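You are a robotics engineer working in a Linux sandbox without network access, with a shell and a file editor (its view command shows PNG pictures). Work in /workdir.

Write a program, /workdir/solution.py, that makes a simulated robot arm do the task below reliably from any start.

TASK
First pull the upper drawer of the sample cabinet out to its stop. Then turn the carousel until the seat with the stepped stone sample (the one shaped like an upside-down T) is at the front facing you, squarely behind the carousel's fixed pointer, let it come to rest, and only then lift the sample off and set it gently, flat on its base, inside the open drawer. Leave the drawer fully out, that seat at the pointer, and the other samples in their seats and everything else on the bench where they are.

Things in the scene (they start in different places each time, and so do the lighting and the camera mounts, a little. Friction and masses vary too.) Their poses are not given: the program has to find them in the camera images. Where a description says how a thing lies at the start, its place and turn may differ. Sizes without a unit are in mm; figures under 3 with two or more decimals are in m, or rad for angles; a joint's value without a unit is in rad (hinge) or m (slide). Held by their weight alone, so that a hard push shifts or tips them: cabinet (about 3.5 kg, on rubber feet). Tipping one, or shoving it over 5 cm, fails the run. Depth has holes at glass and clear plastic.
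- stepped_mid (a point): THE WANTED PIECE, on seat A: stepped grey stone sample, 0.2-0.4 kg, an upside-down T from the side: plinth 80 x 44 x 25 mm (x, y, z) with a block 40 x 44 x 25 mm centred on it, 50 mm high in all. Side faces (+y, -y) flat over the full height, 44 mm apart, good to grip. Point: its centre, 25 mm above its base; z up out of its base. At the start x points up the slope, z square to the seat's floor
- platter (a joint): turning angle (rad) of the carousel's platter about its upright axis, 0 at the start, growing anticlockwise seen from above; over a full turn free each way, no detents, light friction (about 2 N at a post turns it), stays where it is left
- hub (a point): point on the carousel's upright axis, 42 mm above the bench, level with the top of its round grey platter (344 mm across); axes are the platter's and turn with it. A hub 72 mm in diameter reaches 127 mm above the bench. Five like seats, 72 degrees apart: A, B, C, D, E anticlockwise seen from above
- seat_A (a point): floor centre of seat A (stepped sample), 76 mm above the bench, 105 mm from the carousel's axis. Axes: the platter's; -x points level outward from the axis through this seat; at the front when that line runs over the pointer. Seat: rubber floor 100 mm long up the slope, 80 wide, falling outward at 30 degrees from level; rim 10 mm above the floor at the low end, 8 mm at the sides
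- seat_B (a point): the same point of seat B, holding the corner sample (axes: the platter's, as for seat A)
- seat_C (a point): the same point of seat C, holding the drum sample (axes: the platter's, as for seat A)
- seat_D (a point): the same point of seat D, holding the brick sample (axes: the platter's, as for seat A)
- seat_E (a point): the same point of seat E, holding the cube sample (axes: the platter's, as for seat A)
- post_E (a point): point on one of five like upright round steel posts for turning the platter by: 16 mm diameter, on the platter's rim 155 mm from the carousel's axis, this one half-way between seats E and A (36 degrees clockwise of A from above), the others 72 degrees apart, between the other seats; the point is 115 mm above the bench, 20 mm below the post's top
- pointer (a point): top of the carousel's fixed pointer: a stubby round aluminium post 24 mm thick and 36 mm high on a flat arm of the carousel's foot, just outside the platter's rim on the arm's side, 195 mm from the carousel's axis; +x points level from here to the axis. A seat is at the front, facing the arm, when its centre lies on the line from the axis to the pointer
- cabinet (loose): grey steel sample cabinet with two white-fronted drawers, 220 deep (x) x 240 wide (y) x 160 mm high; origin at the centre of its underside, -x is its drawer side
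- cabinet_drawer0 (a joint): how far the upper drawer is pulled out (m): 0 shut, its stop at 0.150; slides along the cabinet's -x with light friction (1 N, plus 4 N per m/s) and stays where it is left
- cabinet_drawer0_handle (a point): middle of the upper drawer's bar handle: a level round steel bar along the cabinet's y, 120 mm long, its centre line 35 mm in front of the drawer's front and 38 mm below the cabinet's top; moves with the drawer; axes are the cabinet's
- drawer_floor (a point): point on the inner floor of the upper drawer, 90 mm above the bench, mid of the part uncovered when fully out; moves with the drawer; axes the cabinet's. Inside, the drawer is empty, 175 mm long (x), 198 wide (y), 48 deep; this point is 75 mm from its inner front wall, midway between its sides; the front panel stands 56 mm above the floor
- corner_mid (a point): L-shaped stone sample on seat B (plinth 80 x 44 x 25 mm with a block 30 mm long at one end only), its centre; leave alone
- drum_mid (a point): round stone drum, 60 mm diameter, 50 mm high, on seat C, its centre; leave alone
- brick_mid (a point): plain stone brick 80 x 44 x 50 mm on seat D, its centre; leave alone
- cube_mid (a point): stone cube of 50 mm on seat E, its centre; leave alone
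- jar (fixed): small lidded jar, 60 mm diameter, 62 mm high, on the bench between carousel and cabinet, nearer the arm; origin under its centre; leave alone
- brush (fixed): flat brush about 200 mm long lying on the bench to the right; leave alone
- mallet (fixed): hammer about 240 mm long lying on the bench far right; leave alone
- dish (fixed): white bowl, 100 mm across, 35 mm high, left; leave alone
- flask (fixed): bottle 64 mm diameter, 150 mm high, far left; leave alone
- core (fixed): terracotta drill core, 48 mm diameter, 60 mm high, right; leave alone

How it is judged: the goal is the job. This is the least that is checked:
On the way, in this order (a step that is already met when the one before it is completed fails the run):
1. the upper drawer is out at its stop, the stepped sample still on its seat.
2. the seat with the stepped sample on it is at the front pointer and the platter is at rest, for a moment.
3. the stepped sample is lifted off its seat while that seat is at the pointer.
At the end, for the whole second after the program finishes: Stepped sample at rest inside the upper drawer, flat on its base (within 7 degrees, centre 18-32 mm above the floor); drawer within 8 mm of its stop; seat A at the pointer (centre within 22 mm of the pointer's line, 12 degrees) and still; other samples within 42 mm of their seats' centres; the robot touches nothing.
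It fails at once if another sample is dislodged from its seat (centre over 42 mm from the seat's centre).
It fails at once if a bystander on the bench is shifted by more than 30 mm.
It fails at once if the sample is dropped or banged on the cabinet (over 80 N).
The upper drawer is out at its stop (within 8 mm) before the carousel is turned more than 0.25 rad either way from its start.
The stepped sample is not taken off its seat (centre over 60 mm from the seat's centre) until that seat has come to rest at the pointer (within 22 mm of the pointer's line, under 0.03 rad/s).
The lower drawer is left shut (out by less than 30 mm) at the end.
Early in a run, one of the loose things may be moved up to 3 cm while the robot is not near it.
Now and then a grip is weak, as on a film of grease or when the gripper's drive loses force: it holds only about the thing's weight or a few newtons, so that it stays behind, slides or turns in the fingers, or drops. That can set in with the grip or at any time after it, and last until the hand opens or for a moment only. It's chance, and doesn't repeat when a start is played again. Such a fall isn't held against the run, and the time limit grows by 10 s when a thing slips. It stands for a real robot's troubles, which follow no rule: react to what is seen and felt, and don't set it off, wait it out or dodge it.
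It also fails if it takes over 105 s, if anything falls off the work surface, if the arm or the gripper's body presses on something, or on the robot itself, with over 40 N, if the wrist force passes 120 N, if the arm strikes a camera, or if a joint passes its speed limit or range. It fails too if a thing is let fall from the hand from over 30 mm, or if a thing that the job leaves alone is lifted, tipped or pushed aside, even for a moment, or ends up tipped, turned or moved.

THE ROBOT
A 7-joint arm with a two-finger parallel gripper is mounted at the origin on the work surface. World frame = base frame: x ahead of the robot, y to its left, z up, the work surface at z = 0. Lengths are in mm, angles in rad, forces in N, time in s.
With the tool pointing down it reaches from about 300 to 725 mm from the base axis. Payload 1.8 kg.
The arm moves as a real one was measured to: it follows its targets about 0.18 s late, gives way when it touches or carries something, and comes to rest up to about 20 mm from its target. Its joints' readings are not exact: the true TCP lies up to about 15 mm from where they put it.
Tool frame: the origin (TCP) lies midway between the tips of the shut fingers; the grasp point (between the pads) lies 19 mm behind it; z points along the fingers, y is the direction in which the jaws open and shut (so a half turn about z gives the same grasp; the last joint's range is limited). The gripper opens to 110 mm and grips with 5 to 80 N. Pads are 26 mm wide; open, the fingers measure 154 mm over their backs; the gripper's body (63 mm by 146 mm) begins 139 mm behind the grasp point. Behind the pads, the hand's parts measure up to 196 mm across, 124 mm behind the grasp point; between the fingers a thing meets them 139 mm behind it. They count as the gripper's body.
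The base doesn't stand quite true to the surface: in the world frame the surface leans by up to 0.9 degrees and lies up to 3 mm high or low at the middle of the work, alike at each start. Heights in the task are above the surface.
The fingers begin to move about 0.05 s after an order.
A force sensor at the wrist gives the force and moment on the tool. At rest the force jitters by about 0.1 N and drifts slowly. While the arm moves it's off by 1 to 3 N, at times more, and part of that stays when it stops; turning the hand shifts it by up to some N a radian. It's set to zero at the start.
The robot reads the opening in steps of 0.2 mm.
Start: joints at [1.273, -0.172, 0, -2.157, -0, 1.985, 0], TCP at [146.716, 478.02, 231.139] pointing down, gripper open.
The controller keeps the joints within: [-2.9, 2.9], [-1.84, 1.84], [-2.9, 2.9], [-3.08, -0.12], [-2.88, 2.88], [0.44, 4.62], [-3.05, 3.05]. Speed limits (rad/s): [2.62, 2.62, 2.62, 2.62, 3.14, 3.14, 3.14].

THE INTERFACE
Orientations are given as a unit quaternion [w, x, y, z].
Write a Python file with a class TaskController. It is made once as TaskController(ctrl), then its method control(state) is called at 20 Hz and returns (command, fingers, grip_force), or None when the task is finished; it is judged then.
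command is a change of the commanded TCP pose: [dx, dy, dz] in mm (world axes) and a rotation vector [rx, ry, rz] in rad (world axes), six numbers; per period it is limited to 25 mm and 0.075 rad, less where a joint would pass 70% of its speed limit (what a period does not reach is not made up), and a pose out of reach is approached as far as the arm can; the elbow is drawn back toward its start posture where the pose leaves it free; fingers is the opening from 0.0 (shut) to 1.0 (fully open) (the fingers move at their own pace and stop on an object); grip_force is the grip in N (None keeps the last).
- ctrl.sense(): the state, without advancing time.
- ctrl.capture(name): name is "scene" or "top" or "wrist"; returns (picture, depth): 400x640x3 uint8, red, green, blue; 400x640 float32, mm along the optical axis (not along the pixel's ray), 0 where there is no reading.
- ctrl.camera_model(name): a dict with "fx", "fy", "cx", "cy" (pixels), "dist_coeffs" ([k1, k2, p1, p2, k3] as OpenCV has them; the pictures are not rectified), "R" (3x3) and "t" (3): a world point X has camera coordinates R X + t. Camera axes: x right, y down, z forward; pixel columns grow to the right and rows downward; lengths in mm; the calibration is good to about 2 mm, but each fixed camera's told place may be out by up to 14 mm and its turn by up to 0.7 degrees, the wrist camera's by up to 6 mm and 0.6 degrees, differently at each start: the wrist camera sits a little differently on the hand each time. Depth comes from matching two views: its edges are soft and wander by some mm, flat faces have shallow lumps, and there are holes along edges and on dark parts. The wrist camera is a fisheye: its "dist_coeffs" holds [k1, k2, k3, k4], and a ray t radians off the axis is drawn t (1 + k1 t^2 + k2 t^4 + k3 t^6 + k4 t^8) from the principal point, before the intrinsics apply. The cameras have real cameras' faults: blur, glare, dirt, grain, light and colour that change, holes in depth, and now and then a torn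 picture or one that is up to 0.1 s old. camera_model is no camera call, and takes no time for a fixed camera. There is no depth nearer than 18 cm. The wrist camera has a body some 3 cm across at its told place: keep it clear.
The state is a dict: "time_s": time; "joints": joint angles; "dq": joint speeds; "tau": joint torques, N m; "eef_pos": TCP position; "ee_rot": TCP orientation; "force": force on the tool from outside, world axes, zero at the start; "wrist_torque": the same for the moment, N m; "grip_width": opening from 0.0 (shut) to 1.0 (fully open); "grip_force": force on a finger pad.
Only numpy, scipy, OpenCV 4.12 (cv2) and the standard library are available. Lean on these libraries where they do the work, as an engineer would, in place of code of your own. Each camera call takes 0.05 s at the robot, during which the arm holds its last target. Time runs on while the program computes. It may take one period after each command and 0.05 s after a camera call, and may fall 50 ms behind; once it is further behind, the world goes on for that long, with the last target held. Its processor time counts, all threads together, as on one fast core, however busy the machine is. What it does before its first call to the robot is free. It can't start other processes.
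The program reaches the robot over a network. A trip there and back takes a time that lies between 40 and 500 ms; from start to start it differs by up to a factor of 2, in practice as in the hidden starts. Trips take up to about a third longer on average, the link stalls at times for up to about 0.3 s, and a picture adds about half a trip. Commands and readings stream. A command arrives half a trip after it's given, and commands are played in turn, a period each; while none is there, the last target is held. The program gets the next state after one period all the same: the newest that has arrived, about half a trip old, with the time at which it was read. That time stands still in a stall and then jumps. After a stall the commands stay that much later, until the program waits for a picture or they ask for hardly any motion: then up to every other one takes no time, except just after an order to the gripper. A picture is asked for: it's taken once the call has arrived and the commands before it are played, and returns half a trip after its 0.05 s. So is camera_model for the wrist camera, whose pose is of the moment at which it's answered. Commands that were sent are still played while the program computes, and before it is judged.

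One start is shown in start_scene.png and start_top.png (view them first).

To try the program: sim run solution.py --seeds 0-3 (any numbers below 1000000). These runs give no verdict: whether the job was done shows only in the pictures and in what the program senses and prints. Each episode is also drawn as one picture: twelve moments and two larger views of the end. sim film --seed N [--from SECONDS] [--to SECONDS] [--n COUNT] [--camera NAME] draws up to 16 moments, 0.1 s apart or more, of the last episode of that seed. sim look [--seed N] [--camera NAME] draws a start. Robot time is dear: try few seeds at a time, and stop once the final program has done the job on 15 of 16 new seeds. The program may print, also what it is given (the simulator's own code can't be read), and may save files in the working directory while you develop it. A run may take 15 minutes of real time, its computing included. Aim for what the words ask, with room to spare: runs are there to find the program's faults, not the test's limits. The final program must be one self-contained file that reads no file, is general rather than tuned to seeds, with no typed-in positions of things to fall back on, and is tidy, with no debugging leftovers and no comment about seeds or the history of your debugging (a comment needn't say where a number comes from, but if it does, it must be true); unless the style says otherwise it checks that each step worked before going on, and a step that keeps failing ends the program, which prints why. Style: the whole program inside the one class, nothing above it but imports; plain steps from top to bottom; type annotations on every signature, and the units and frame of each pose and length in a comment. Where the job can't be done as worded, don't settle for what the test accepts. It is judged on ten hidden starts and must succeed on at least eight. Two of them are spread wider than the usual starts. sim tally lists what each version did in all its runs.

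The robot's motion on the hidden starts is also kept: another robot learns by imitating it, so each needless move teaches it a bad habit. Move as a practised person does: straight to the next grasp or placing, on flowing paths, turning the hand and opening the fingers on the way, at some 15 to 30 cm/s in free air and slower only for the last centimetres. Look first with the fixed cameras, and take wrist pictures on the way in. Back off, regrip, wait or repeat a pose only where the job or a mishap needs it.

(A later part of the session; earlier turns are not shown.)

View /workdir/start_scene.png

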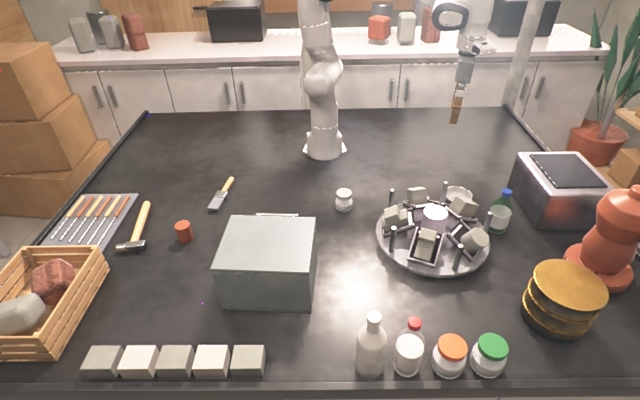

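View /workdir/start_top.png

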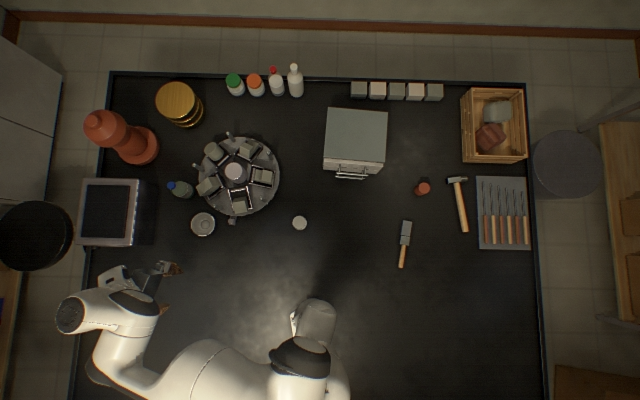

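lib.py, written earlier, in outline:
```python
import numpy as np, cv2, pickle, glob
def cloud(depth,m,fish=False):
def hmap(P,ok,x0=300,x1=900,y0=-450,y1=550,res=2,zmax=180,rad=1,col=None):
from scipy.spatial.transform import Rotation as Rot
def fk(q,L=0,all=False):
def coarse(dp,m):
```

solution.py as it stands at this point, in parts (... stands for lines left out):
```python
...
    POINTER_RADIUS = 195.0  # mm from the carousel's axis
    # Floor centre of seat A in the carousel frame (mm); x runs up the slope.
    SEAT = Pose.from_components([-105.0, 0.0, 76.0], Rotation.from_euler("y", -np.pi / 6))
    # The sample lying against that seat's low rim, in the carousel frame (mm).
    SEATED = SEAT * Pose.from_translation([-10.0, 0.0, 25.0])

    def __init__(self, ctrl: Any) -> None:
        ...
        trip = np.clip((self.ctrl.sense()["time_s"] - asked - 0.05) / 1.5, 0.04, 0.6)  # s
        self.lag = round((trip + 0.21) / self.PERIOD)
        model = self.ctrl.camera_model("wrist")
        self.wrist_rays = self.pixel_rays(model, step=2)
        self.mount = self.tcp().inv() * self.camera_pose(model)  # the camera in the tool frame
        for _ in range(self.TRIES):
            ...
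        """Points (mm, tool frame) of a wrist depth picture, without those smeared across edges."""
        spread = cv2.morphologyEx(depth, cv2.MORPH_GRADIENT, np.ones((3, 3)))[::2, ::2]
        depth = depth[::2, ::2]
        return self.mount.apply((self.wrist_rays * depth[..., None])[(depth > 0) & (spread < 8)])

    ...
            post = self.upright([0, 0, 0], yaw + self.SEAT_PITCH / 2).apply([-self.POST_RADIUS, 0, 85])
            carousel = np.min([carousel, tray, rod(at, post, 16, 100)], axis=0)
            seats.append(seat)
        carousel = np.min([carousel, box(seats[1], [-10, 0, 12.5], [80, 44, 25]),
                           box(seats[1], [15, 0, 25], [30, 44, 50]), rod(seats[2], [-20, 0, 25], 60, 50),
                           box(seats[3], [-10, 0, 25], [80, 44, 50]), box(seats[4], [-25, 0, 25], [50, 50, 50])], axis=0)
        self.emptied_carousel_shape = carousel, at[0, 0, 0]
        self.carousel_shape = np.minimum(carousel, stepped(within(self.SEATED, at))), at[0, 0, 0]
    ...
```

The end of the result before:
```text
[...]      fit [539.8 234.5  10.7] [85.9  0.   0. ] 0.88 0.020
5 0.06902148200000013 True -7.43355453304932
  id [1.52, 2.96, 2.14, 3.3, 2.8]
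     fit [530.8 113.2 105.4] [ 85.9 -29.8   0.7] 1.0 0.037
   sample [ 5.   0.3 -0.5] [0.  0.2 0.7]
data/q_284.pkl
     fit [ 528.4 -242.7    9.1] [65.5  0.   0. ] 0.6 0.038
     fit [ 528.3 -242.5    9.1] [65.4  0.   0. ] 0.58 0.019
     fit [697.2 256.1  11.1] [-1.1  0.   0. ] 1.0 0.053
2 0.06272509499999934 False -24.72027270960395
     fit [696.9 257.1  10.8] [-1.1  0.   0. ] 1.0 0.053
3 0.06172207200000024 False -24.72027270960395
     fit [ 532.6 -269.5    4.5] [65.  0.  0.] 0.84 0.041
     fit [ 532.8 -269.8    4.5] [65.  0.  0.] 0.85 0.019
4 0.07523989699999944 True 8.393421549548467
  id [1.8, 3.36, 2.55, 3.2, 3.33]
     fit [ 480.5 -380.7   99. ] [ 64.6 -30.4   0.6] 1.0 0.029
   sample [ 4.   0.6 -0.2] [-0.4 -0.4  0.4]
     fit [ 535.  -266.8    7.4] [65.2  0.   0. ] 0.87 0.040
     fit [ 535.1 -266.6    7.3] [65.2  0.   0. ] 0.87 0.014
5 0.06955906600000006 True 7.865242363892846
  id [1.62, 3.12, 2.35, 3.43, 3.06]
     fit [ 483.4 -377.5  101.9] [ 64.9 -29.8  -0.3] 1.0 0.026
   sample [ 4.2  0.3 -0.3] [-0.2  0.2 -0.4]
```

```bash
cd /workdir; sed -i 's/from_translation(\[-10.0, 0.0, 25.0\])/from_translation([-5.0, 0.0, 25.0])/; s/The sample lying against that/The sample lying near that/; s/seats\[1\], \[-10,/seats[1], [-5,/; s/seats\[1\], \[15,/seats[1], [20,/; s/seats\[2\], \[-20,/seats[2], [-15,/; s/seats\[3\], \[-10,/seats[3], [-5,/; s/seats\[4\], \[-25,/seats[4], [-20,/' solution.py
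OPENBLAS_NUM_THREADS=1 python3 off.py | grep -B2 ' id' | tail -24
cat > wrap.py <<'E'


import pickle, os, sys
_Base = TaskController
np.set_printoptions(precision=1,suppress=True,linewidth=200)
class TaskController(_Base):
    def __init__(s, ctrl):
        s.log=[];s.shots=[];s.last=None
        class C:
            sense=staticmethod(ctrl.sense); camera_model=staticmethod(ctrl.camera_model)
            @staticmethod
            def capture(n):
                r=ctrl.capture(n); s.shots.append((n,r[0],r[1],ctrl.sense())); return r
        super().__init__(C)
    def fit(s,shape,guess,*a,**k):
        r=super().fit(shape,guess,*a,**k)
        n=[n for n,v in vars(s).items() if v is shape][0]
        if sys._getframe(1).f_code.co_name not in('search_sample','<listcomp>'): print('      fit',n,r[0].translation,r[0].rotation.as_euler('ZYX',degrees=True),'d',r[0].translation-guess.translation,round(r[1],2))
        return r
    def find_pointer(s):
        super().find_pointer(); print('      pointer',s.pointer_seen,'%.1f left %.1f'%(np.degrees(s.front),np.degrees(s.turn_left())))
    def tamper(s,ph,r): return r
    def control(s, st):
        try: r=super().control(st)
        except Exception:
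            import traceback; print(traceback.format_exc()); r=None
        g=s.steps;ph=[]
        while g is not None and hasattr(g,'gi_code'): ph.append(g.gi_code.co_name); g=g.gi_yieldfrom
        ph='/'.join(ph[1:])
        if ph!=s.last: print('%.1f'%st['time_s'],ph.split('/',1)[-1],'err',st['eef_pos']-s.goal.translation,'F',st['force'],'w %.1f g %.0f'%(s.width(),st['grip_force'])); s.last=ph
        s.log.append((ph,st,s.goal.translation,s.trim))
        if r is None:
            print('lag',s.lag,'q4min %.2f'%min(l[1]['joints'][3] for l in s.log),'file',int(s.carousel.translation[1]))
            pickle.dump((s.log,s.shots,{k:(v.as_matrix() if isinstance(v,Pose) else v) for k,v in vars(s).items() if k in('mount','cabinet','carousel','wrist_rays','bench','front','cloud')}),open('data/r%d.pkl'%s.carousel.translation[1],'wb'))
            return None
        return s.tamper(ph,r)
E
cat solution.py wrap.py > dev.py; sim run dev.py --seeds 0-1
```

```text
--
     fit [572.6 311.4   7.4] [57.1  0.   0. ] 0.97 0.011
4 0.04205675899999939 True -6.8532235610574705
  id [0.91, 2.75, 2.52, 2.32, 3.25]
--
     fit [571.1 316.7   9.8] [57.4  0.   0. ] 0.97 0.009
5 0.037412616999999315 True -6.8551201332490335
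  id [0.95, 3.0, 2.34, 2.95, 3.27]
--
     fit [539.  229.2   8.1] [85.6  0.   0. ] 0.96 0.011
4 0.041064992999999994 True -7.462598054565561
  id [0.9, 2.82, 2.05, 2.71, 3.07]
--
     fit [539.8 234.4  10.5] [85.8  0.   0. ] 0.96 0.009
5 0.03830795399999953 True -7.467712788275124
  id [0.89, 2.73, 2.13, 2.93, 2.81]
--
     fit [ 532.3 -270.4    4.3] [64.9  0.   0. ] 0.96 0.009
4 0.03694778900000095 True 8.259162159892819
  id [0.94, 3.01, 2.42, 2.59, 3.4]
--
     fit [ 534.9 -267.3    7.2] [65.1  0.   0. ] 0.96 0.009
5 0.037304689000000835 True 7.663483075788547
  id [0.97, 2.8, 2.2, 3.04, 3.09]
seed 0: ran (31.03 s, 0.52 s of it while the program computed)
  peaks (forces smoothed over 0.04 s; joint_speed as a share of its limit): {'wrist_N': 11.66, 'joint_speed': 0.51}
  printed:
          fit carousel_shape [545.3 234.2   7.2] [83.8  0.   0. ] d [-0.7 -1.8  1. ] 0.61
          fit carousel_shape [545.7 233.6   6.9] [83.3  0.   0. ] d [ 0.4 -0.6 -0.2] 0.61
    0.0 move err [-0.3  0.5 -0. ] F [0. 0. 0.] w 110.0 g 0
    4.8 look_at_drawer/look err [-3.5  6.  21.3] F [-0.  -1.2  0. ] w 38.1 g 0
          fit shut_cabinet_shape [ 743.7 -304.4    8.7] [4.2 0.  0. ] d [  6.9 -25.2   2.5] 1.0
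    5.1 reach err [ 0.7  1.4 -0.9] F [ 0.1 -0.  -1. ] w 38.1 g 0
    6.6 reach/settle err [-6.5  0.8 10.9] F [-0.3 -0.2 -0.9] w 38.1 g 0
    6.7 grip err [-3.2  1.  -0.4] F [-0.1  0.2 -0.5] w 38.1 g 0
    7.2 open_drawer err [ 1.8  0.3 -1.9] F [-5.   2.   4.4] w 8.0 g 25
    9.2 release err [0. 0. 0.] F [ 6.9  2.5 -3.4] w 8.0 g 25
    9.5 move err [-1.4 -0.3 -0.7] F [-0.8 -0.3 -0.1] w 22.1 g 0
    12.1 look_at_carousel/look err [-17.2  -7.1  19.1] F [0.1 0.8 0.2] w 50.0 g 0
          fit carousel_shape [540.2 227.8   6.1] [85.3  0.   0. ] d [-5.5 -5.8 -0.8] 0.95
          fit carousel_shape [540.2 227.8   6.1] [85.4  0.   0. ] d [ 0.  -0.1 -0. ] 0.95
          pointer True -8.3 left -93.7
    12.4 reach err [-10.7  -1.    9. ] F [-0.   0.4 -0.4] w 50.0 g 0
    13.8 reach/settle err [ 2.3 -1.4 15. ] F [-0.1 -0.3 -0.1] w 50.0 g 0
    14.1 grip err [3.5 0.8 1. ] F [ 0.1  0.1 -0.1] w 50.0 g 0
    14.5 lead_post err [3.4 1.3 1.1] F [-0.5 -0.3  1.1] w 13.9 g 20
    16.7 lead_post/settle err [-11.8 -21.9   2.1] F [ 0.2 -1.1  0.8] w 13.4 g 20
    17.1 release err [0. 0. 0.] F [ 0.2 -2.6  2.6] w 13.4 g 20
    17.4 move err [ 2.   2.2 -0.6] F [ 0.2 -1.  -0.5] w 27.6 g 0
    18.9 look_at_carousel/look err [-7.8 -1.1 31. ] F [ 0.2 -1.3  1.2] w 71.9 g 0
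          fit carousel_shape [543.9 235.5   9.7] [-6.2  0.   0. ] d [3.6 7.8 3.6] 0.97
          fit carousel_shape [543.9 235.4   9.8] [-6.2  0.   0. ] d [-0.  -0.1  0. ] 0.97
          pointer True -7.0 left -0.7
          fit sample_shape [422.6 248.6 104.7] [ -7.2 -30.3   1. ] d [-0.1 -0.1 -0.2] 1.0
    19.2 reach err [-13.9  -8.5   8.3] F [-0.4 -0.7  0.2] w 71.9 g 0
    20.7 reach/settle err [-10.3   0.6  10.3] F [ 1.  -0.6 -1.2] w 71.9 g 0
    21.2 grip err [-2.6  0.6 -2.2] F [ 0.6 -0.5  0.5] w 71.9 g 0
    21.6 carry err [3.  0.5 1. ] F [-2.  -1.1  2.3] w 41.8 g 45
    24.8 look err [-6.1 39.3 19.2] F [-0.6  0.  -1.6] w 41.8 g 45
          fit open_cabinet_shape [ 746.9 -309.6   10.2] [4. 0. 0.] d [ 3.3 -5.2  1.5] 1.0
          fit sample_shape [ 563.7 -315.2  204.6] [ 4.3 -0.6  0.5] d [-8.5  1.1 -0.3] 0.91
    25.1 set_down err [ 0.7  4.  12.1] F [ 1.  -1.6 -1.9] w 41.8 g 45
    27.1 release err [0. 0. 0.] F [-0.   0.2  2.4] w 41.8 g 45
    27.6 move err [ 0.4  0.6 -0.9] F [ 0.2 -0.2  0.5] w 58.5 g 0
    28.7 look_at_drawer/look err [ -8.5   1.  -41.7] F [-0.5  0.   1.2] w 71.9 g 0
          fit drawer_shape [ 603.4 -320.2   10.6] [4. 0. 0.] d [ 6.1 -0.2  0.4] 0.96
          fit sample_shape [ 563.3 -327.2  125.3] [ 4.9 -0.4 -0.2] d [ 0.1 -0.3  0.2] 1.0
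    Done: the sample stands in the open drawer.
    29.0  err [-3.9  2.3 -7.7] F [ 1.  -0.3  0.7] w 71.9 g 0
    lag 7 q4min -2.69 file 235
seed 1: ran (40.68 s, 0.25 s of it while the program computed)
  peaks (forces smoothed over 0.04 s; joint_speed as a share of its limit): {'wrist_N': 11.9, 'joint_speed': 0.5}
  printed:
          fit carousel_shape [ 528.4 -243.     8.2] [65.3  0.   0. ] d [-1.6  1.   0.5] 0.6
          fit carousel_shape [ 527.5 -242.7    8.5] [65.5  0.   0. ] d [-0.8  0.3  0.3] 0.59
    0.0 move err [-0.4  0.2 -0. ] F [0. 0. 0.] w 110.0 g 0
    3.0 look_at_drawer/look err [-10.7  -4.3  24.7] F [ 0.2 -0.9 -0. ] w 38.1 g 0
          fit shut_cabinet_shape [697.1 259.4  10.6] [-1.2  0.   0. ] d [ 53.1 -24.6   2.9] 1.0
    3.3 reach err [-7.4  0.   0.4] F [-0.1  0.4 -0.6] w 38.1 g 0
    5.0 reach/settle err [-5.8 -1.1 14.5] F [-0.2 -0.2  0.1] w 38.1 g 0
    5.1 grip err [-2.8  0.1  2.2] F [ 0.4 -0.  -0.2] w 38.1 g 0
    5.6 open_drawer err [-0.2  2.  -1.1] F [-1.4  1.3 -0.3] w 8.0 g 25
    7.8 release err [0. 0. 0.] F [ 7.6 -1.7 -3. ] w 8.0 g 25
    8.1 move err [-0.9  0.2 -0.6] F [-0.4  0.5  0.7] w 16.9 g 0
    11.3 look_at_carousel/look err [-4.2  7.8 17.7] F [-0.4 -0.2  0.4] w 50.0 g 0
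          fit carousel_shape [ 533.5 -271.9    8.1] [64.8  0.   0. ] d [  6.  -29.2  -0.4] 0.96
          fit carousel_shape [ 533.5 -271.9    8.1] [64.9  0.   0. ] d [-0.   0.1 -0. ] 0.96
          pointer False -24.7 left -89.6
    11.6 reach err [-2.1  8.  -2.1] F [-0.3 -0.1 -0.4] w 50.0 g 0
    13.1 reach/settle err [-0.5 -4.7 16.2] F [-0.4  0.1 -0.5] w 50.0 g 0
    14.0 grip err [ 1.6 -3.3 -0.8] F [-0.5  0.2  0.1] w 50.0 g 0
    14.4 lead_post err [ 1.7 -0.6 -3.1] F [-1.2  0.5 -1.2] w 13.9 g 20
    16.5 lead_post/settle err [-12.8  -8.9  -1. ] F [ 1.6 -4.8 -5.4] w 13.4 g 20
    17.6 release err [0. 0. 0.] F [-0.4 -2.3 -2.3] w 13.4 g 20
    17.9 move err [ 1.   0.9 -0.3] F [0.1 0.5 0.2] w 25.1 g 0
    19.4 look_at_carousel/look err [-9.4 -2.7 18.3] F [-1.  -0.9 -0. ] w 71.9 g 0
          fit carousel_shape [ 538.8 -266.9    8.9] [-21.   0.   0.] d [5.4 4.9 0.8] 0.96
          fit carousel_shape [ 538.9 -266.9    9. ] [-20.9   0.    0. ] d [0.1 0.  0. ] 0.96
          pointer False -24.7 left -3.8
    19.7 move err [-12.    2.3  -1.3] F [-1.4  0.3 -0.3] w 71.9 g 0
    21.5 look_at_carousel/look err [-8.2  2.4 18.9] F [-0.4  0.9 -0.6] w 50.0 g 0
          fit carousel_shape [ 542.1 -272.3   12.1] [-21.2   0.    0. ] d [ 3.2 -5.4  3.1] 0.96
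          fit carousel_shape [ 541.9 -272.2   11.9] [-21.3   0.    0. ] d [-0.2  0.1 -0.1] 0.97
          pointer True 7.4 left 28.6
    21.8 move err [-5.2  4.4 -2.4] F [-0.3  0.8 -0.3] w 50.0 g 0
    24.0 reach err [-0.7 16.2 -2.2] F [-0.1  0.4  0.4] w 50.0 g 0
    25.0 reach/settle err [-0.2  0.3 21.2] F [ 0.3 -0.8 -1.4] w 50.0 g 0
    25.2 grip err [ 0.1 -0.4  3.1] F [ 0.   0.2 -0.6] w 50.0 g 0
    25.6 lead_post err [-1.8 -1.5 -0. ] F [ 0.2  0.6 -0.8] w 13.4 g 20
    26.6 lead_post/settle err [-18.2  19.3   0.2] F [-0.6  1.1 -0.3] w 13.4 g 20
    27.0 release err [0. 0. 0.] F [-1.2  1.3  2.1] w 13.4 g 20
    27.3 move err [ 0.9 -0.7 -0.4] F [-0.6 -0.1 -0.1] w 24.9 g 0
    28.8 look_at_carousel/look err [-4.9  5.2 14.8] F [-0.6  1.4  0.4] w 71.9 g 0
          fit carousel_shape [ 533.3 -268.6    7. ] [10.4  0.   0. ] d [-8.6  3.7 -5. ] 0.96
          fit carousel_shape [ 533.3 -268.8    7.1] [10.3  0.   0. ] d [ 0.  -0.3  0.1] 0.96
          pointer True 8.3 left -1.9
          fit sample_shape [ 413.  -289.5  101.7] [ 11.5 -29.9  -0.9] d [-0.4  1.  -0.5] 1.0
    29.1 reach err [-8.8  6.7 -2.9] F [-0.7 -0.  -0.4] w 71.9 g 0
    30.7 reach/settle err [-6.8  3.2 12.2] F [-0.7  0.2 -0.1] w 71.9 g 0
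    30.9 grip err [-2.7  1.6  0.5] F [-0.4  0.   0. ] w 71.9 g 0
    31.3 carry err [ 0.8 -1.8  0.2] F [-1.1  0.5 -0.1] w 42.1 g 45
    34.6 look err [-1.  -7.1 12.6] F [-0.3  0.9 -2.1] w 42.1 g 45
          fit open_cabinet_shape [702.5 251.3   8.2] [-1.5  0.   0. ] d [ 5.4 -8.1 -2.4] 1.0
          fit sample_shape [519.6 259.5 207.1] [-1.5  1.7  1.1] d [-0.2  2.2  0.2] 0.93
    34.9 set_down err [ 4.1 -6.7 -4.1] F [-0.1 -0.8 -4.2] w 42.1 g 45
    37.2 release err [0. 0. 0.] F [-1.1 -0.2  3.4] w 42.1 g 45
    37.5 move err [ 2.3  0.  -0.6] F [-0.1  0.5  0.5] w 51.3 g 0
    38.6 look_at_drawer/look err [ -0.7  -1.3 -17.6] F [-0.1  0.1  0.6] w 71.9 g 0
          fit drawer_shape [558.9 253.5   9. ] [-1.5  0.   0. ] d [ 6.4 -1.9  0.8] 0.97
          fit sample_shape [518.7 254.  123.3] [-2.4 -0.2 -0.7] d [0.9 0.2 0.8] 1.0
    Done: the sample stands in the open drawer.
    38.9  err [ 0.1  0.  -4. ] F [-0.2 -0.3  0.6] w 71.9 g 0
    lag 8 q4min -2.77 file -268
seed 0 drawn, picture: /workdir/pics/film_11_0.png
seed 1 drawn, picture: /workdir/pics/film_11_1.png
2 run
```

View /workdir/pics/film_11_1.png

```bash
cd /workdir; cat > shots.py <<'E'
from lib import *
import sys
log,shots,v=pickle.load(open(f'data/r{sys.argv[1]}.pkl','rb'))
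t=[]
for n,im,dp,st in shots[2:]:
    c=cv2.applyColorMap(np.clip((500-dp)*.8,0,255).astype(np.uint8),cv2.COLORMAP_TURBO);c[dp==0]=0
    a=cv2.resize(np.hstack([im[...,::-1],c]),None,fx=.7,fy=.7,interpolation=cv2.INTER_AREA);cv2.putText(a,'%.1f'%st['time_s'],(5,20),0,.7,(0,255,255),2);t.append(a)
if len(t)%2:t.append(0*a)
cv2.imwrite('a.png',np.vstack([np.hstack(t[i:i+2]) for i in range(0,len(t),2)]))
E
cat > tr.py <<'E'
from lib import *
import sys
np.set_printoptions(precision=1,suppress=True,linewidth=200)
log,shots,v=pickle.load(open(f'data/r{sys.argv[1]}.pkl','rb'))
for ph,st,g,t in log[::int(sys.argv[4])]:
    if float(sys.argv[2])<st['time_s']<float(sys.argv[3]): print('%.2f'%st['time_s'],ph.split('/')[-1],g,st['eef_pos'],'t',t,'F',st['force'],'%.1f %.0f'%(st['grip_width']*110,st['grip_force']))
E
python3 shots.py -268; python3 tr.py 235 5 9.8 2;python3 tr.py 235 18.6 28 2
```

View /workdir/a.png

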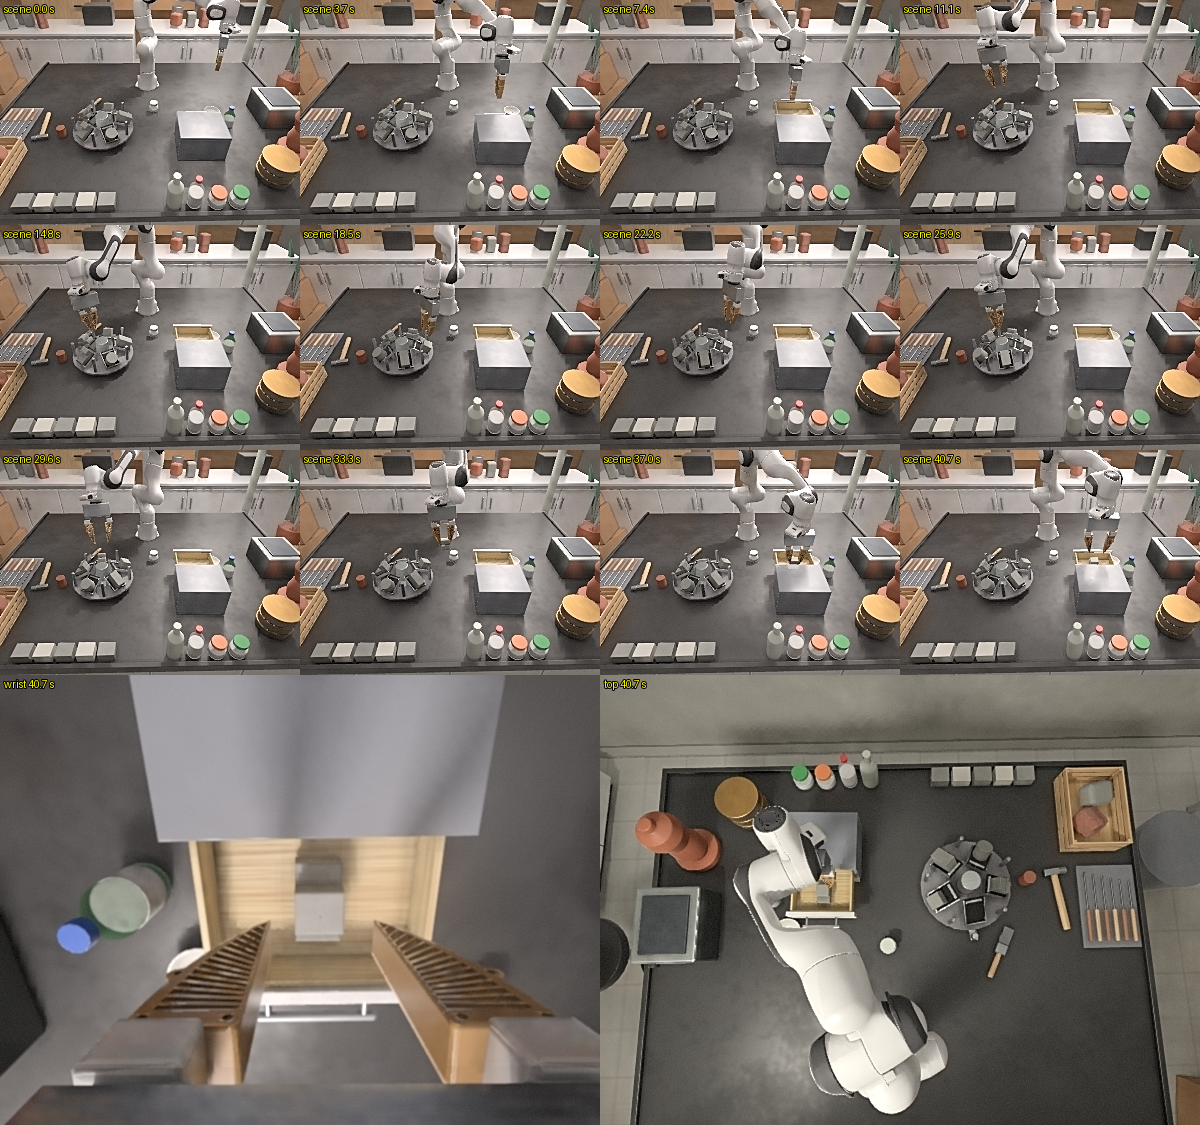

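```text
5.06 reach [ 560.  -284.   191.7] [ 560.7 -282.6  190.8] t [ 8.7 -9.8  3.3] F [ 0.1 -0.  -1. ] 38.1 0
5.54 reach [ 561.2 -286.9  189.8] [ 560.9 -289.6  189.4] t [ 8.6 -8.6  3.8] F [-0.2 -0.   0. ] 38.1 0
5.64 reach [ 564.3 -294.5  184.9] [ 561.2 -289.   189.3] t [ 8.3 -7.6  4.3] F [-0.3  0.2 -0. ] 38.1 0
5.74 reach [ 568.9 -305.5  177.7] [ 561.5 -288.5  189.2] t [ 8.1 -6.7  4.8] F [0.  0.1 0.3] 38.1 0
5.84 reach [ 573.9 -314.5  167. ] [ 561.9 -288.1  189. ] t [ 8.  -6.6  4.9] F [0.1 0.2 0. ] 38.1 0
5.94 reach [ 578.2 -316.4  152.8] [ 562.1 -289.2  188.8] t [ 8.  -6.6  4.8] F [0.1 0.8 0.3] 38.1 0
6.04 reach [ 581.8 -316.2  139.3] [ 563.3 -293.2  187.8] t [ 8.  -6.4  4.6] F [-0.   0.8  0.9] 38.1 0
6.13 reach [ 584.7 -316.   128.3] [ 565.7 -300.1  184.6] t [ 8.1 -6.2  4.1] F [-1.   0.2  1. ] 38.1 0
6.23 reach [ 586.9 -315.8  120.2] [ 568.8 -308.9  176.6] t [ 8.5 -6.4  3.4] F [-1.2 -1.   1.4] 38.1 0
6.34 reach [ 588.2 -315.7  115. ] [ 572.9 -315.1  162. ] t [ 9.1 -6.6  3.1] F [-0.9 -1.1  1. ] 38.1 0
6.44 reach [ 588.9 -315.7  112.7] [ 576.9 -316.4  145.7] t [ 9.7 -6.6  3.2] F [-0.7 -0.2 -0.7] 38.1 0
6.55 reach [ 588.9 -315.7  112.3] [ 580.9 -315.4  129.4] t [10.3 -6.7  3.3] F [-1.  -0.6 -0.8] 38.1 0
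6.65 settle [ 588.9 -315.7  112.3] [ 583.8 -314.6  118.2] t [11.  -6.9  3.4] F [ 0.6  0.1 -0.9] 38.1 0
6.74 grip [ 588.9 -315.7  112.3] [ 585.8 -314.6  112. ] t [11.3 -7.   3.5] F [-0.1  0.2 -0.5] 38.1 0
6.84 grip [ 588.9 -315.7  112.3] [ 587.6 -314.8  109.4] t [11.3 -7.   3.5] F [-0.   0.1 -0.3] 38.1 0
6.95 grip [ 588.9 -315.7  112.3] [ 589.6 -314.9  109.9] t [11.3 -7.   3.5] F [-0.5  0.2  0.3] 38.1 0
7.04 grip [ 588.9 -315.7  112.3] [ 591.5 -315.3  111. ] t [11.3 -7.   3.5] F [-0.2 -0.1  0.4] 21.2 0
7.14 grip [ 588.9 -315.7  112.3] [ 590.3 -315.3  110.5] t [11.3 -7.   3.5] F [-1.7 -0.2  0.2] 8.0 25
7.24 open_drawer [ 587.3 -315.8  112.3] [ 590.4 -315.4  110.4] t [11.1 -7.1  3.5] F [-4.2  1.7  3.3] 8.0 25
7.35 open_drawer [ 580.6 -316.3  112.3] [ 590.4 -315.3  110.4] t [10.8 -7.1  3.5] F [-4.   1.5  3.6] 8.0 25
7.44 open_drawer [ 568.2 -317.2  112.3] [ 590.4 -315.3  110.4] t [10.5 -7.1  3.5] F [-4.1  1.3  3.2] 8.0 25
7.54 open_drawer [ 552.5 -318.3  112.3] [ 590.3 -315.3  110.4] t [10.2 -7.1  3.5] F [-2.6  1.3  2.7] 8.0 25
7.64 open_drawer [ 536.6 -319.5  112.3] [ 590.3 -315.4  110.4] t [ 9.9 -7.1  3.5] F [-1.4  1.8  1.6] 8.0 25
7.73 open_drawer [ 520.6 -320.6  112.3] [ 590.1 -315.5  110.4] t [ 9.1 -7.2  3.5] F [1.3 2.9 0.8] 8.0 25
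7.84 open_drawer [ 504.7 -321.8  112.3] [ 586.9 -315.8  110.4] t [ 7.5 -7.3  3.5] F [2.6 3.5 1.6] 8.0 25
7.94 open_drawer [ 488.7 -323.   112.3] [ 577.1 -316.4  110.3] t [ 5.9 -7.4  3.5] F [1.9 4.3 1.7] 8.0 25
8.03 open_drawer [ 473.4 -324.1  112.3] [ 563.4 -317.2  110.1] t [ 4.2 -7.6  3.5] F [1.7 3.7 0.2] 8.0 25
8.14 open_drawer [ 460.5 -325.   112.3] [ 544.  -318.3  109.8] t [ 2.6 -7.7  3.5] F [0.6 4.  0.5] 8.0 25
8.24 open_drawer [ 450.7 -325.7  112.3] [ 525.  -319.4  109.6] t [ 1.  -7.8  3.5] F [1.5 4.7 0.5] 8.0 25
8.35 open_drawer [ 443.8 -326.2  112.3] [ 504.6 -320.6  109.3] t [-0.6 -7.9  3.5] F [0.2 3.3 0.7] 8.0 25
8.44 open_drawer [ 439.8 -326.5  112.3] [ 488.  -321.6  109.1] t [-2.  -8.   3.5] F [ 0.1  3.7 -0.3] 8.0 25
8.53 open_drawer [ 437.6 -326.7  112.3] [ 473.1 -322.4  108.9] t [-3.2 -8.1  3.5] F [ 0.5  4.4 -1. ] 8.0 25
8.64 open_drawer [ 435.6 -326.8  112.3] [ 458.3 -323.3  108.7] t [-3.9 -8.1  3.5] F [ 0.2  2.2 -1. ] 8.0 25
8.74 open_drawer [ 433.6 -327.   112.3] [ 448.2 -323.9  108.6] t [-4.3 -8.2  3.5] F [ 0.7  2.9 -0.7] 8.0 25
8.85 open_drawer [ 431.6 -327.1  112.3] [ 441.  -324.3  108.5] t [-4.4 -8.2  3.5] F [-0.2  2.9 -1.4] 8.0 25
8.94 open_drawer [ 429.6 -327.3  112.3] [ 440.1 -324.7  108.4] t [-4.6 -8.2  3.5] F [2.  2.3 0. ] 8.0 25
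9.04 open_drawer [ 427.6 -327.4  112.3] [ 440.1 -324.8  108.5] t [-5.2 -8.2  3.5] F [ 4.3  2.2 -2.2] 8.0 25
9.14 open_drawer [ 425.6 -327.6  112.3] [ 440.1 -324.8  108.6] t [-6.2 -8.3  3.5] F [ 5.7  2.5 -2.8] 8.0 25
9.25 release [ 440.  -324.8  108.6] [ 440.  -324.8  108.6] t [0. 0. 0.] F [ 6.9  2.5 -3.4] 8.0 25
9.34 release [ 440.  -324.8  108.6] [ 440.  -324.9  108.6] t [0. 0. 0.] F [ 8.5  2.7 -4.1] 8.0 25
9.43 release [ 440.  -324.8  108.6] [ 440.  -324.9  108.6] t [0. 0. 0.] F [10.   2.7 -4.6] 8.0 25
9.54 move [ 439.9 -324.8  109. ] [ 438.6 -325.2  108.4] t [0.1 0.  0. ] F [-0.8 -0.3 -0.1] 22.1 0
9.64 move [ 438.8 -324.9  113.2] [ 437.5 -324.9  107.2] t [0.7 0.1 0.2] F [ 0.1 -0.8  0.2] 36.1 0
9.74 move [ 436.2 -325.1  123.1] [ 438.5 -322.6  106.2] t [ 1.  -0.2  0.7] F [-0.3  0.1 -0. ] 37.8 0
18.64 move [391.5 249.6 182.8] [409.1 301.4 209.2] t [-9.8 -7.3  8.5] F [-0.4  0.5  1. ] 70.9 0
18.74 move [392.9 249.3 178.4] [399.2 278.1 212.6] t [-11.1  -8.7   6.9] F [ 0.2 -1.5  2.2] 71.9 0
18.85 move [393.5 249.3 176.8] [390.5 258.2 212.1] t [-11.8  -9.1   5.3] F [-0.6 -0.6  0.7] 71.9 0
18.94 look [393.5 249.3 176.6] [385.8 248.2 207.6] t [-11.8  -9.    3.7] F [ 0.2 -1.3  1.2] 71.9 0
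19.04 look [393.5 249.3 176.6] [382.5 243.6 198.7] t [-10.4  -7.9   2.1] F [-0.6 -1.6  0.6] 71.9 0
19.14 look [393.5 249.3 176.6] [380.6 241.7 188.6] t [-8.8 -6.4  0.5] F [-0.2 -1.4  0. ] 71.9 0
19.66 reach [394.2 249.3 175.3] [380.  240.6 178.7] t [-7.2 -4.8  0.3] F [ 0.4 -0.1  0.5] 71.9 0
19.76 reach [396.8 249.5 169.3] [380.1 240.6 178.7] t [-5.6 -3.2 -0.1] F [ 0.6 -0.4  0.3] 71.9 0
19.86 reach [401.9 249.9 158.3] [380.1 240.6 178.7] t [-4.  -1.6 -0.5] F [ 0.6 -0.4  0.7] 71.9 0
19.96 reach [407.6 250.1 144.6] [380.5 240.8 178.6] t [-2.4 -0.  -0.9] F [ 0.3 -0.6  0.9] 71.9 0
20.05 reach [412.8 249.7 130.6] [381.9 241.7 177.7] t [-0.8  1.5 -1.2] F [-0.  -1.   0.4] 71.9 0
20.16 reach [417.4 249.1 117.2] [385.7 244.1 173.8] t [ 0.8  2.7 -1.3] F [ 0.1 -1.4  1.4] 71.9 0
20.26 reach [421.2 248.7 106.4] [391.2 247.3 165.4] t [ 2.3  3.3 -1.5] F [ 0.3 -0.5  1.6] 71.9 0
20.36 reach [424.1 248.4  98.3] [398.3 249.3 152.6] t [ 3.7  3.6 -1.7] F [-0.4 -0.6  0.5] 71.9 0
20.46 reach [425.9 248.1  93.1] [405.5 249.9 137.1] t [ 4.8  3.6 -1.7] F [ 0.2 -0.2  0.4] 71.9 0
20.55 reach [426.7 248.   90.7] [410.9 249.7 122.3] t [ 5.6  3.5 -1.4] F [ 0.5 -0.6 -0. ] 71.9 0
20.66 reach [426.9 248.   90.3] [415.3 249.  106.6] t [ 6.6  3.5 -1. ] F [ 1.  -0.8 -0.9] 71.9 0
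20.76 settle [426.9 248.   90.3] [417.6 248.2  95.6] t [ 7.8  3.5 -0.6] F [ 0.2 -0.6 -1.4] 71.9 0
20.86 settle [426.9 248.   90.3] [419.2 247.8  88.9] t [ 9.3  3.5 -0.1] F [ 0.7 -0.9 -0.2] 71.9 0
20.96 settle [426.9 248.   90.3] [420.6 247.8  86.2] t [10.6  3.6  0.6] F [ 0.6 -0.6 -0.1] 71.9 0
21.07 settle [426.9 248.   90.3] [422.4 248.2  86.6] t [11.6  3.6  1.4] F [ 0.6 -0.6  0.2] 71.9 0
21.16 grip [426.9 248.   90.3] [424.3 248.6  88.1] t [12.   3.5  1.7] F [ 0.6 -0.5  0.5] 71.9 0
21.26 grip [426.9 248.   90.3] [426.2 248.8  89.5] t [12.   3.5  1.7] F [ 0.9 -0.5  0.5] 71.9 0
21.36 grip [426.9 248.   90.3] [427.9 248.8  90.7] t [12.   3.5  1.7] F [ 0.4 -0.3  0.7] 71.9 0
21.46 grip [426.9 248.   90.3] [429.3 248.7  91.6] t [12.   3.5  1.7] F [ 0.4 -0.2  0.2] 57.7 0
21.56 carry [426.9 248.   90.8] [429.9 248.5  91.8] t [11.7  3.5  1.5] F [-2.  -1.1  2.3] 41.8 45
21.65 carry [426.9 248.   95.3] [429.9 248.5  91.8] t [11.1  3.4  1.2] F [-2.1 -0.9  2.3] 41.8 45
21.77 carry [426.9 248.  105.7] [429.9 248.5  91.8] t [10.5  3.3  0.9] F [-1.8 -0.9  2.1] 41.8 45
21.86 carry [426.9 248.  122.1] [429.9 248.5  91.9] t [9.9 3.2 0.8] F [-1.6 -1.2  1.5] 41.8 45
21.96 carry [426.9 248.  144.5] [429.9 248.5  91.9] t [9.3 3.1 0.8] F [-0.8 -0.7  0.2] 41.8 45
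22.06 carry [426.9 247.9 171.4] [430.2 248.5  92.3] t [8.7 3.  0.8] F [ 0.2 -0.5 -2.3] 41.8 45
22.16 carry [428.4 241.1 198.1] [430.7 248.6  94.9] t [7.9 2.9 1.5] F [-0.3 -0.2 -3.7] 41.8 45
22.26 carry [433.6 217.4 210.5] [431.5 248.9 103.9] t [7.1 2.8 3.1] F [-0.1 -0.6 -3.2] 41.8 45
22.36 carry [439.7 190.2 212.8] [433.2 248.9 122.3] t [5.9 2.6 4.7] F [ 0.1  0.7 -4. ] 41.8 45
22.46 carry [445.7 162.9 213.3] [435.2 248.1 148.9] t [4.4 2.5 6.2] F [-0.   1.5 -2.8] 41.8 45
22.56 carry [451.8 135.5 213.5] [437.8 242.3 178.7] t [2.8 3.1 7.4] F [-0.2  2.2  0.1] 41.8 45
22.66 carry [457.8 108.2 213.5] [442.5 225.4 202. ] t [1.2 3.4 8.8] F [-0.4  1.7  1.1] 41.8 45
22.77 carry [463.9  80.8 213.5] [447.9 196.7 213.8] t [-0.4  3.   8.9] F [-0.5 -0.6  0.3] 41.8 45
22.87 carry [469.9  53.5 213.5] [453.  165.9 215.8] t [-2.   2.7  8.4] F [ 2.   0.8 -1.4] 41.8 45
22.96 carry [475.9  26.2 213.5] [457.  138.3 214.1] t [-3.2  2.4  8.1] F [-0.7 -0.1 -2.6] 41.8 45
23.06 carry [482.   -1.2 213.5] [459.9 109.6 211.9] t [-3.9  2.4  8.4] F [-0.4 -1.1 -1. ] 41.8 45
23.16 carry [488.  -28.5 213.5] [461.9  82.2 211.7] t [-3.8  2.4  8.7] F [-0.2  0.3 -2.1] 41.8 45
23.27 carry [494.1 -55.9 213.5] [463.8  53.  213.2] t [-2.8  2.7  8.9] F [-0.3 -0.8 -1.5] 41.8 45
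23.36 carry [500.1 -83.2 213.5] [466.1  28.5 214.8] t [-1.2  3.   8.7] F [ 0.5  0.1 -1.9] 41.8 45
23.46 carry [ 506.2 -110.5  213.5] [469.7   1.9 216.2] t [0.4 3.5 8.2] F [ 0.1 -0.9 -1.6] 41.8 45
23.56 carry [ 512.2 -137.9  213.5] [474.5 -24.4 217. ] t [2.  3.9 7.6] F [ 1.4 -0.1 -1.9] 41.8 45
23.66 carry [ 518.3 -165.2  213.5] [480.5 -50.7 217.4] t [3.6 4.5 6.8] F [-0.8 -0.5 -2.7] 41.8 45
23.76 carry [ 524.3 -192.6  213.5] [487.4 -76.8 217.3] t [5.2 5.  6. ] F [ 0.1  0.4 -1.2] 41.8 45
23.86 carry [ 530.2 -219.2  213.5] [ 494.7 -103.   216.8] t [6.8 5.4 5.3] F [ 1.2  0.4 -1.6] 41.8 45
23.95 carry [ 535.6 -243.5  213.4] [ 501.4 -127.   216.2] t [8.4 5.7 4.7] F [ 2.1 -1.  -2.2] 41.8 45
24.06 carry [ 540.3 -264.9  213.3] [ 509.4 -155.4  215.4] t [9.7 5.9 4.3] F [-0.2  0.3 -3. ] 41.8 45
24.06 carry [ 544.4 -283.4  213.1] [ 509.4 -155.4  215.4] t [9.7 5.9 4.3] F [-0.2  0.3 -3. ] 41.8 45
24.06 carry [ 547.8 -298.9  212.5] [ 509.4 -155.4  215.4] t [9.7 5.9 4.3] F [-0.2  0.3 -3. ] 41.8 45
24.36 carry [ 550.6 -311.4  211. ] [ 531.  -230.2  212.5] t [10.2  5.9  4.4] F [ 0.2 -2.8 -1.4] 41.8 45
24.46 carry [ 552.1 -318.4  205.5] [ 535.9 -241.8  209.2] t [10.6  4.6  5.1] F [ 0.4 -2.7 -2.3] 41.8 45
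24.57 carry [ 552.1 -318.4  198.6] [ 538.7 -246.1  207.7] t [11.2  3.   6.2] F [ 0.6  1.3 -2.2] 41.8 45
24.66 carry [ 552.1 -318.4  194.7] [ 541.3 -254.2  209.5] t [12.2  1.4  7. ] F [ 0.1  2.  -1.9] 41.8 45
24.76 carry [ 552.1 -318.4  193.5] [ 544.5 -269.9  212. ] t [13.2 -0.2  7.1] F [-0.2 -0.1 -2.2] 41.8 45
24.86 look [ 552.1 -318.4  193.5] [ 547.4 -288.1  212.7] t [14.  -1.8  6.6] F [ 1.2 -0.5 -1.8] 41.8 45
24.96 look [ 552.1 -318.4  193.5] [ 550.1 -304.1  210.7] t [14.6 -3.4  5.2] F [ 0.4 -0.8 -1.5] 41.8 45
25.06 set_down [ 552.3 -318.5  193.2] [ 553.  -314.5  205.2] t [13.8 -4.3  4.8] F [ 1.  -1.6 -1.9] 41.8 45
25.74 set_down [ 553.6 -319.1  189.8] [ 565.1 -318.4  190. ] t [12.2 -4.4  5.5] F [ 0.4 -0.3 -1.8] 41.8 45
25.84 set_down [ 557.  -320.8  181. ] [ 565.1 -318.4  190.1] t [10.6 -4.4  6.1] F [ 0.3 -0.4 -1.8] 41.8 45
25.94 set_down [ 561.7 -323.1  167.6] [ 565.4 -318.   190. ] t [ 9.  -4.5  6.7] F [ 0.5 -0.4 -2. ] 41.8 45
26.03 set_down [ 563.6 -324.   152.4] [ 565.6 -317.3  189.7] t [ 7.4 -4.9  6.3] F [ 0.5 -0.4 -1.6] 41.8 45
26.14 set_down [ 563.8 -324.1  139.5] [ 565.4 -317.1  188.2] t [ 5.8 -5.4  5.6] F [ 0.9 -0.4 -1.9] 41.8 45
26.25 set_down [ 563.8 -324.1  129.6] [ 564.3 -317.2  183.1] t [ 4.3 -6.1  5.1] F [-0.  -0.3 -0.8] 41.8 45
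26.34 set_down [ 563.8 -324.1  122.7] [ 565.1 -318.8  174.5] t [ 3.1 -6.8  4.8] F [ 0.3 -0.7 -1.1] 41.8 45
26.44 set_down [ 563.8 -324.1  118.7] [ 567.7 -322.2  160.6] t [ 2.2 -7.3  4.6] F [ 1.1 -1.2 -1.8] 41.8 45
26.54 set_down [ 563.8 -324.1  116.5] [ 568.6 -325.1  144.4] t [ 1.3 -7.2  4.5] F [ 1.2 -0.1 -3. ] 41.8 45
26.64 set_down [ 563.8 -324.1  114.5] [ 567.7 -326.8  130. ] t [ 0.4 -6.7  4.5] F [ 0.4  0.4 -3. ] 41.8 45
26.74 set_down [ 563.8 -324.1  112.5] [ 566.1 -327.7  120.2] t [-0.1 -6.   4.5] F [ 0.1 -0.7 -3.2] 41.8 45
26.85 set_down [ 563.8 -324.1  110.5] [ 564.6 -328.1  115. ] t [-0.4 -5.3  4.6] F [-0.4 -0.3 -2.7] 41.8 45
26.92 set_down [ 563.8 -324.1  108.5] [ 564.3 -328.3  113.5] t [-0.5 -4.4  4.6] F [ 0.3 -0.1 -2.4] 41.8 45
26.92 set_down [ 563.8 -324.1  106.5] [ 564.3 -328.3  113.5] t [-0.5 -4.4  4.6] F [ 0.3 -0.1 -2.4] 41.8 45
27.14 release [ 564.5 -328.4  110.1] [ 564.5 -328.4  110.1] t [0. 0. 0.] F [-0.   0.2  2.4] 41.8 45
27.24 release [ 564.5 -328.4  110.1] [ 564.6 -328.2  110.1] t [0. 0. 0.] F [ 0.2  0.1 -0.5] 41.8 45
27.34 release [ 564.5 -328.4  110.1] [ 564.6 -328.2  110.1] t [0. 0. 0.] F [ 0.3 -0.2 -0.1] 41.8 45
27.44 release [ 564.5 -328.4  110.1] [ 564.7 -328.2  110. ] t [0. 0. 0.] F [ 0.  -0.2  0.8] 41.8 45
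27.54 release [ 564.5 -328.4  110.1] [ 564.7 -328.1  110. ] t [0. 0. 0.] F [ 0.3 -0.2  1.7] 41.8 45
27.64 move [ 564.5 -328.4  110.4] [ 564.9 -327.8  109.5] t [-0.  -0.1  0.1] F [ 0.2 -0.2  0.5] 58.5 0
27.74 move [ 565.3 -328.2  114. ] [ 565.2 -326.9  108.1] t [-0.2 -0.3  0.4] F [ 0.3 -0.4  0. ] 70.4 0
27.84 move [ 567.2 -327.9  123.4] [ 565.2 -326.3  107.1] t [-0.3 -0.7  1. ] F [ 0.2 -0.3  0.1] 71.9 0
27.94 move [ 570.2 -327.3  138.5] [ 565.2 -326.1  106.7] t [-0.5 -1.1  1.6] F [ 0.3 -0.5  0.1] 71.9 0
```

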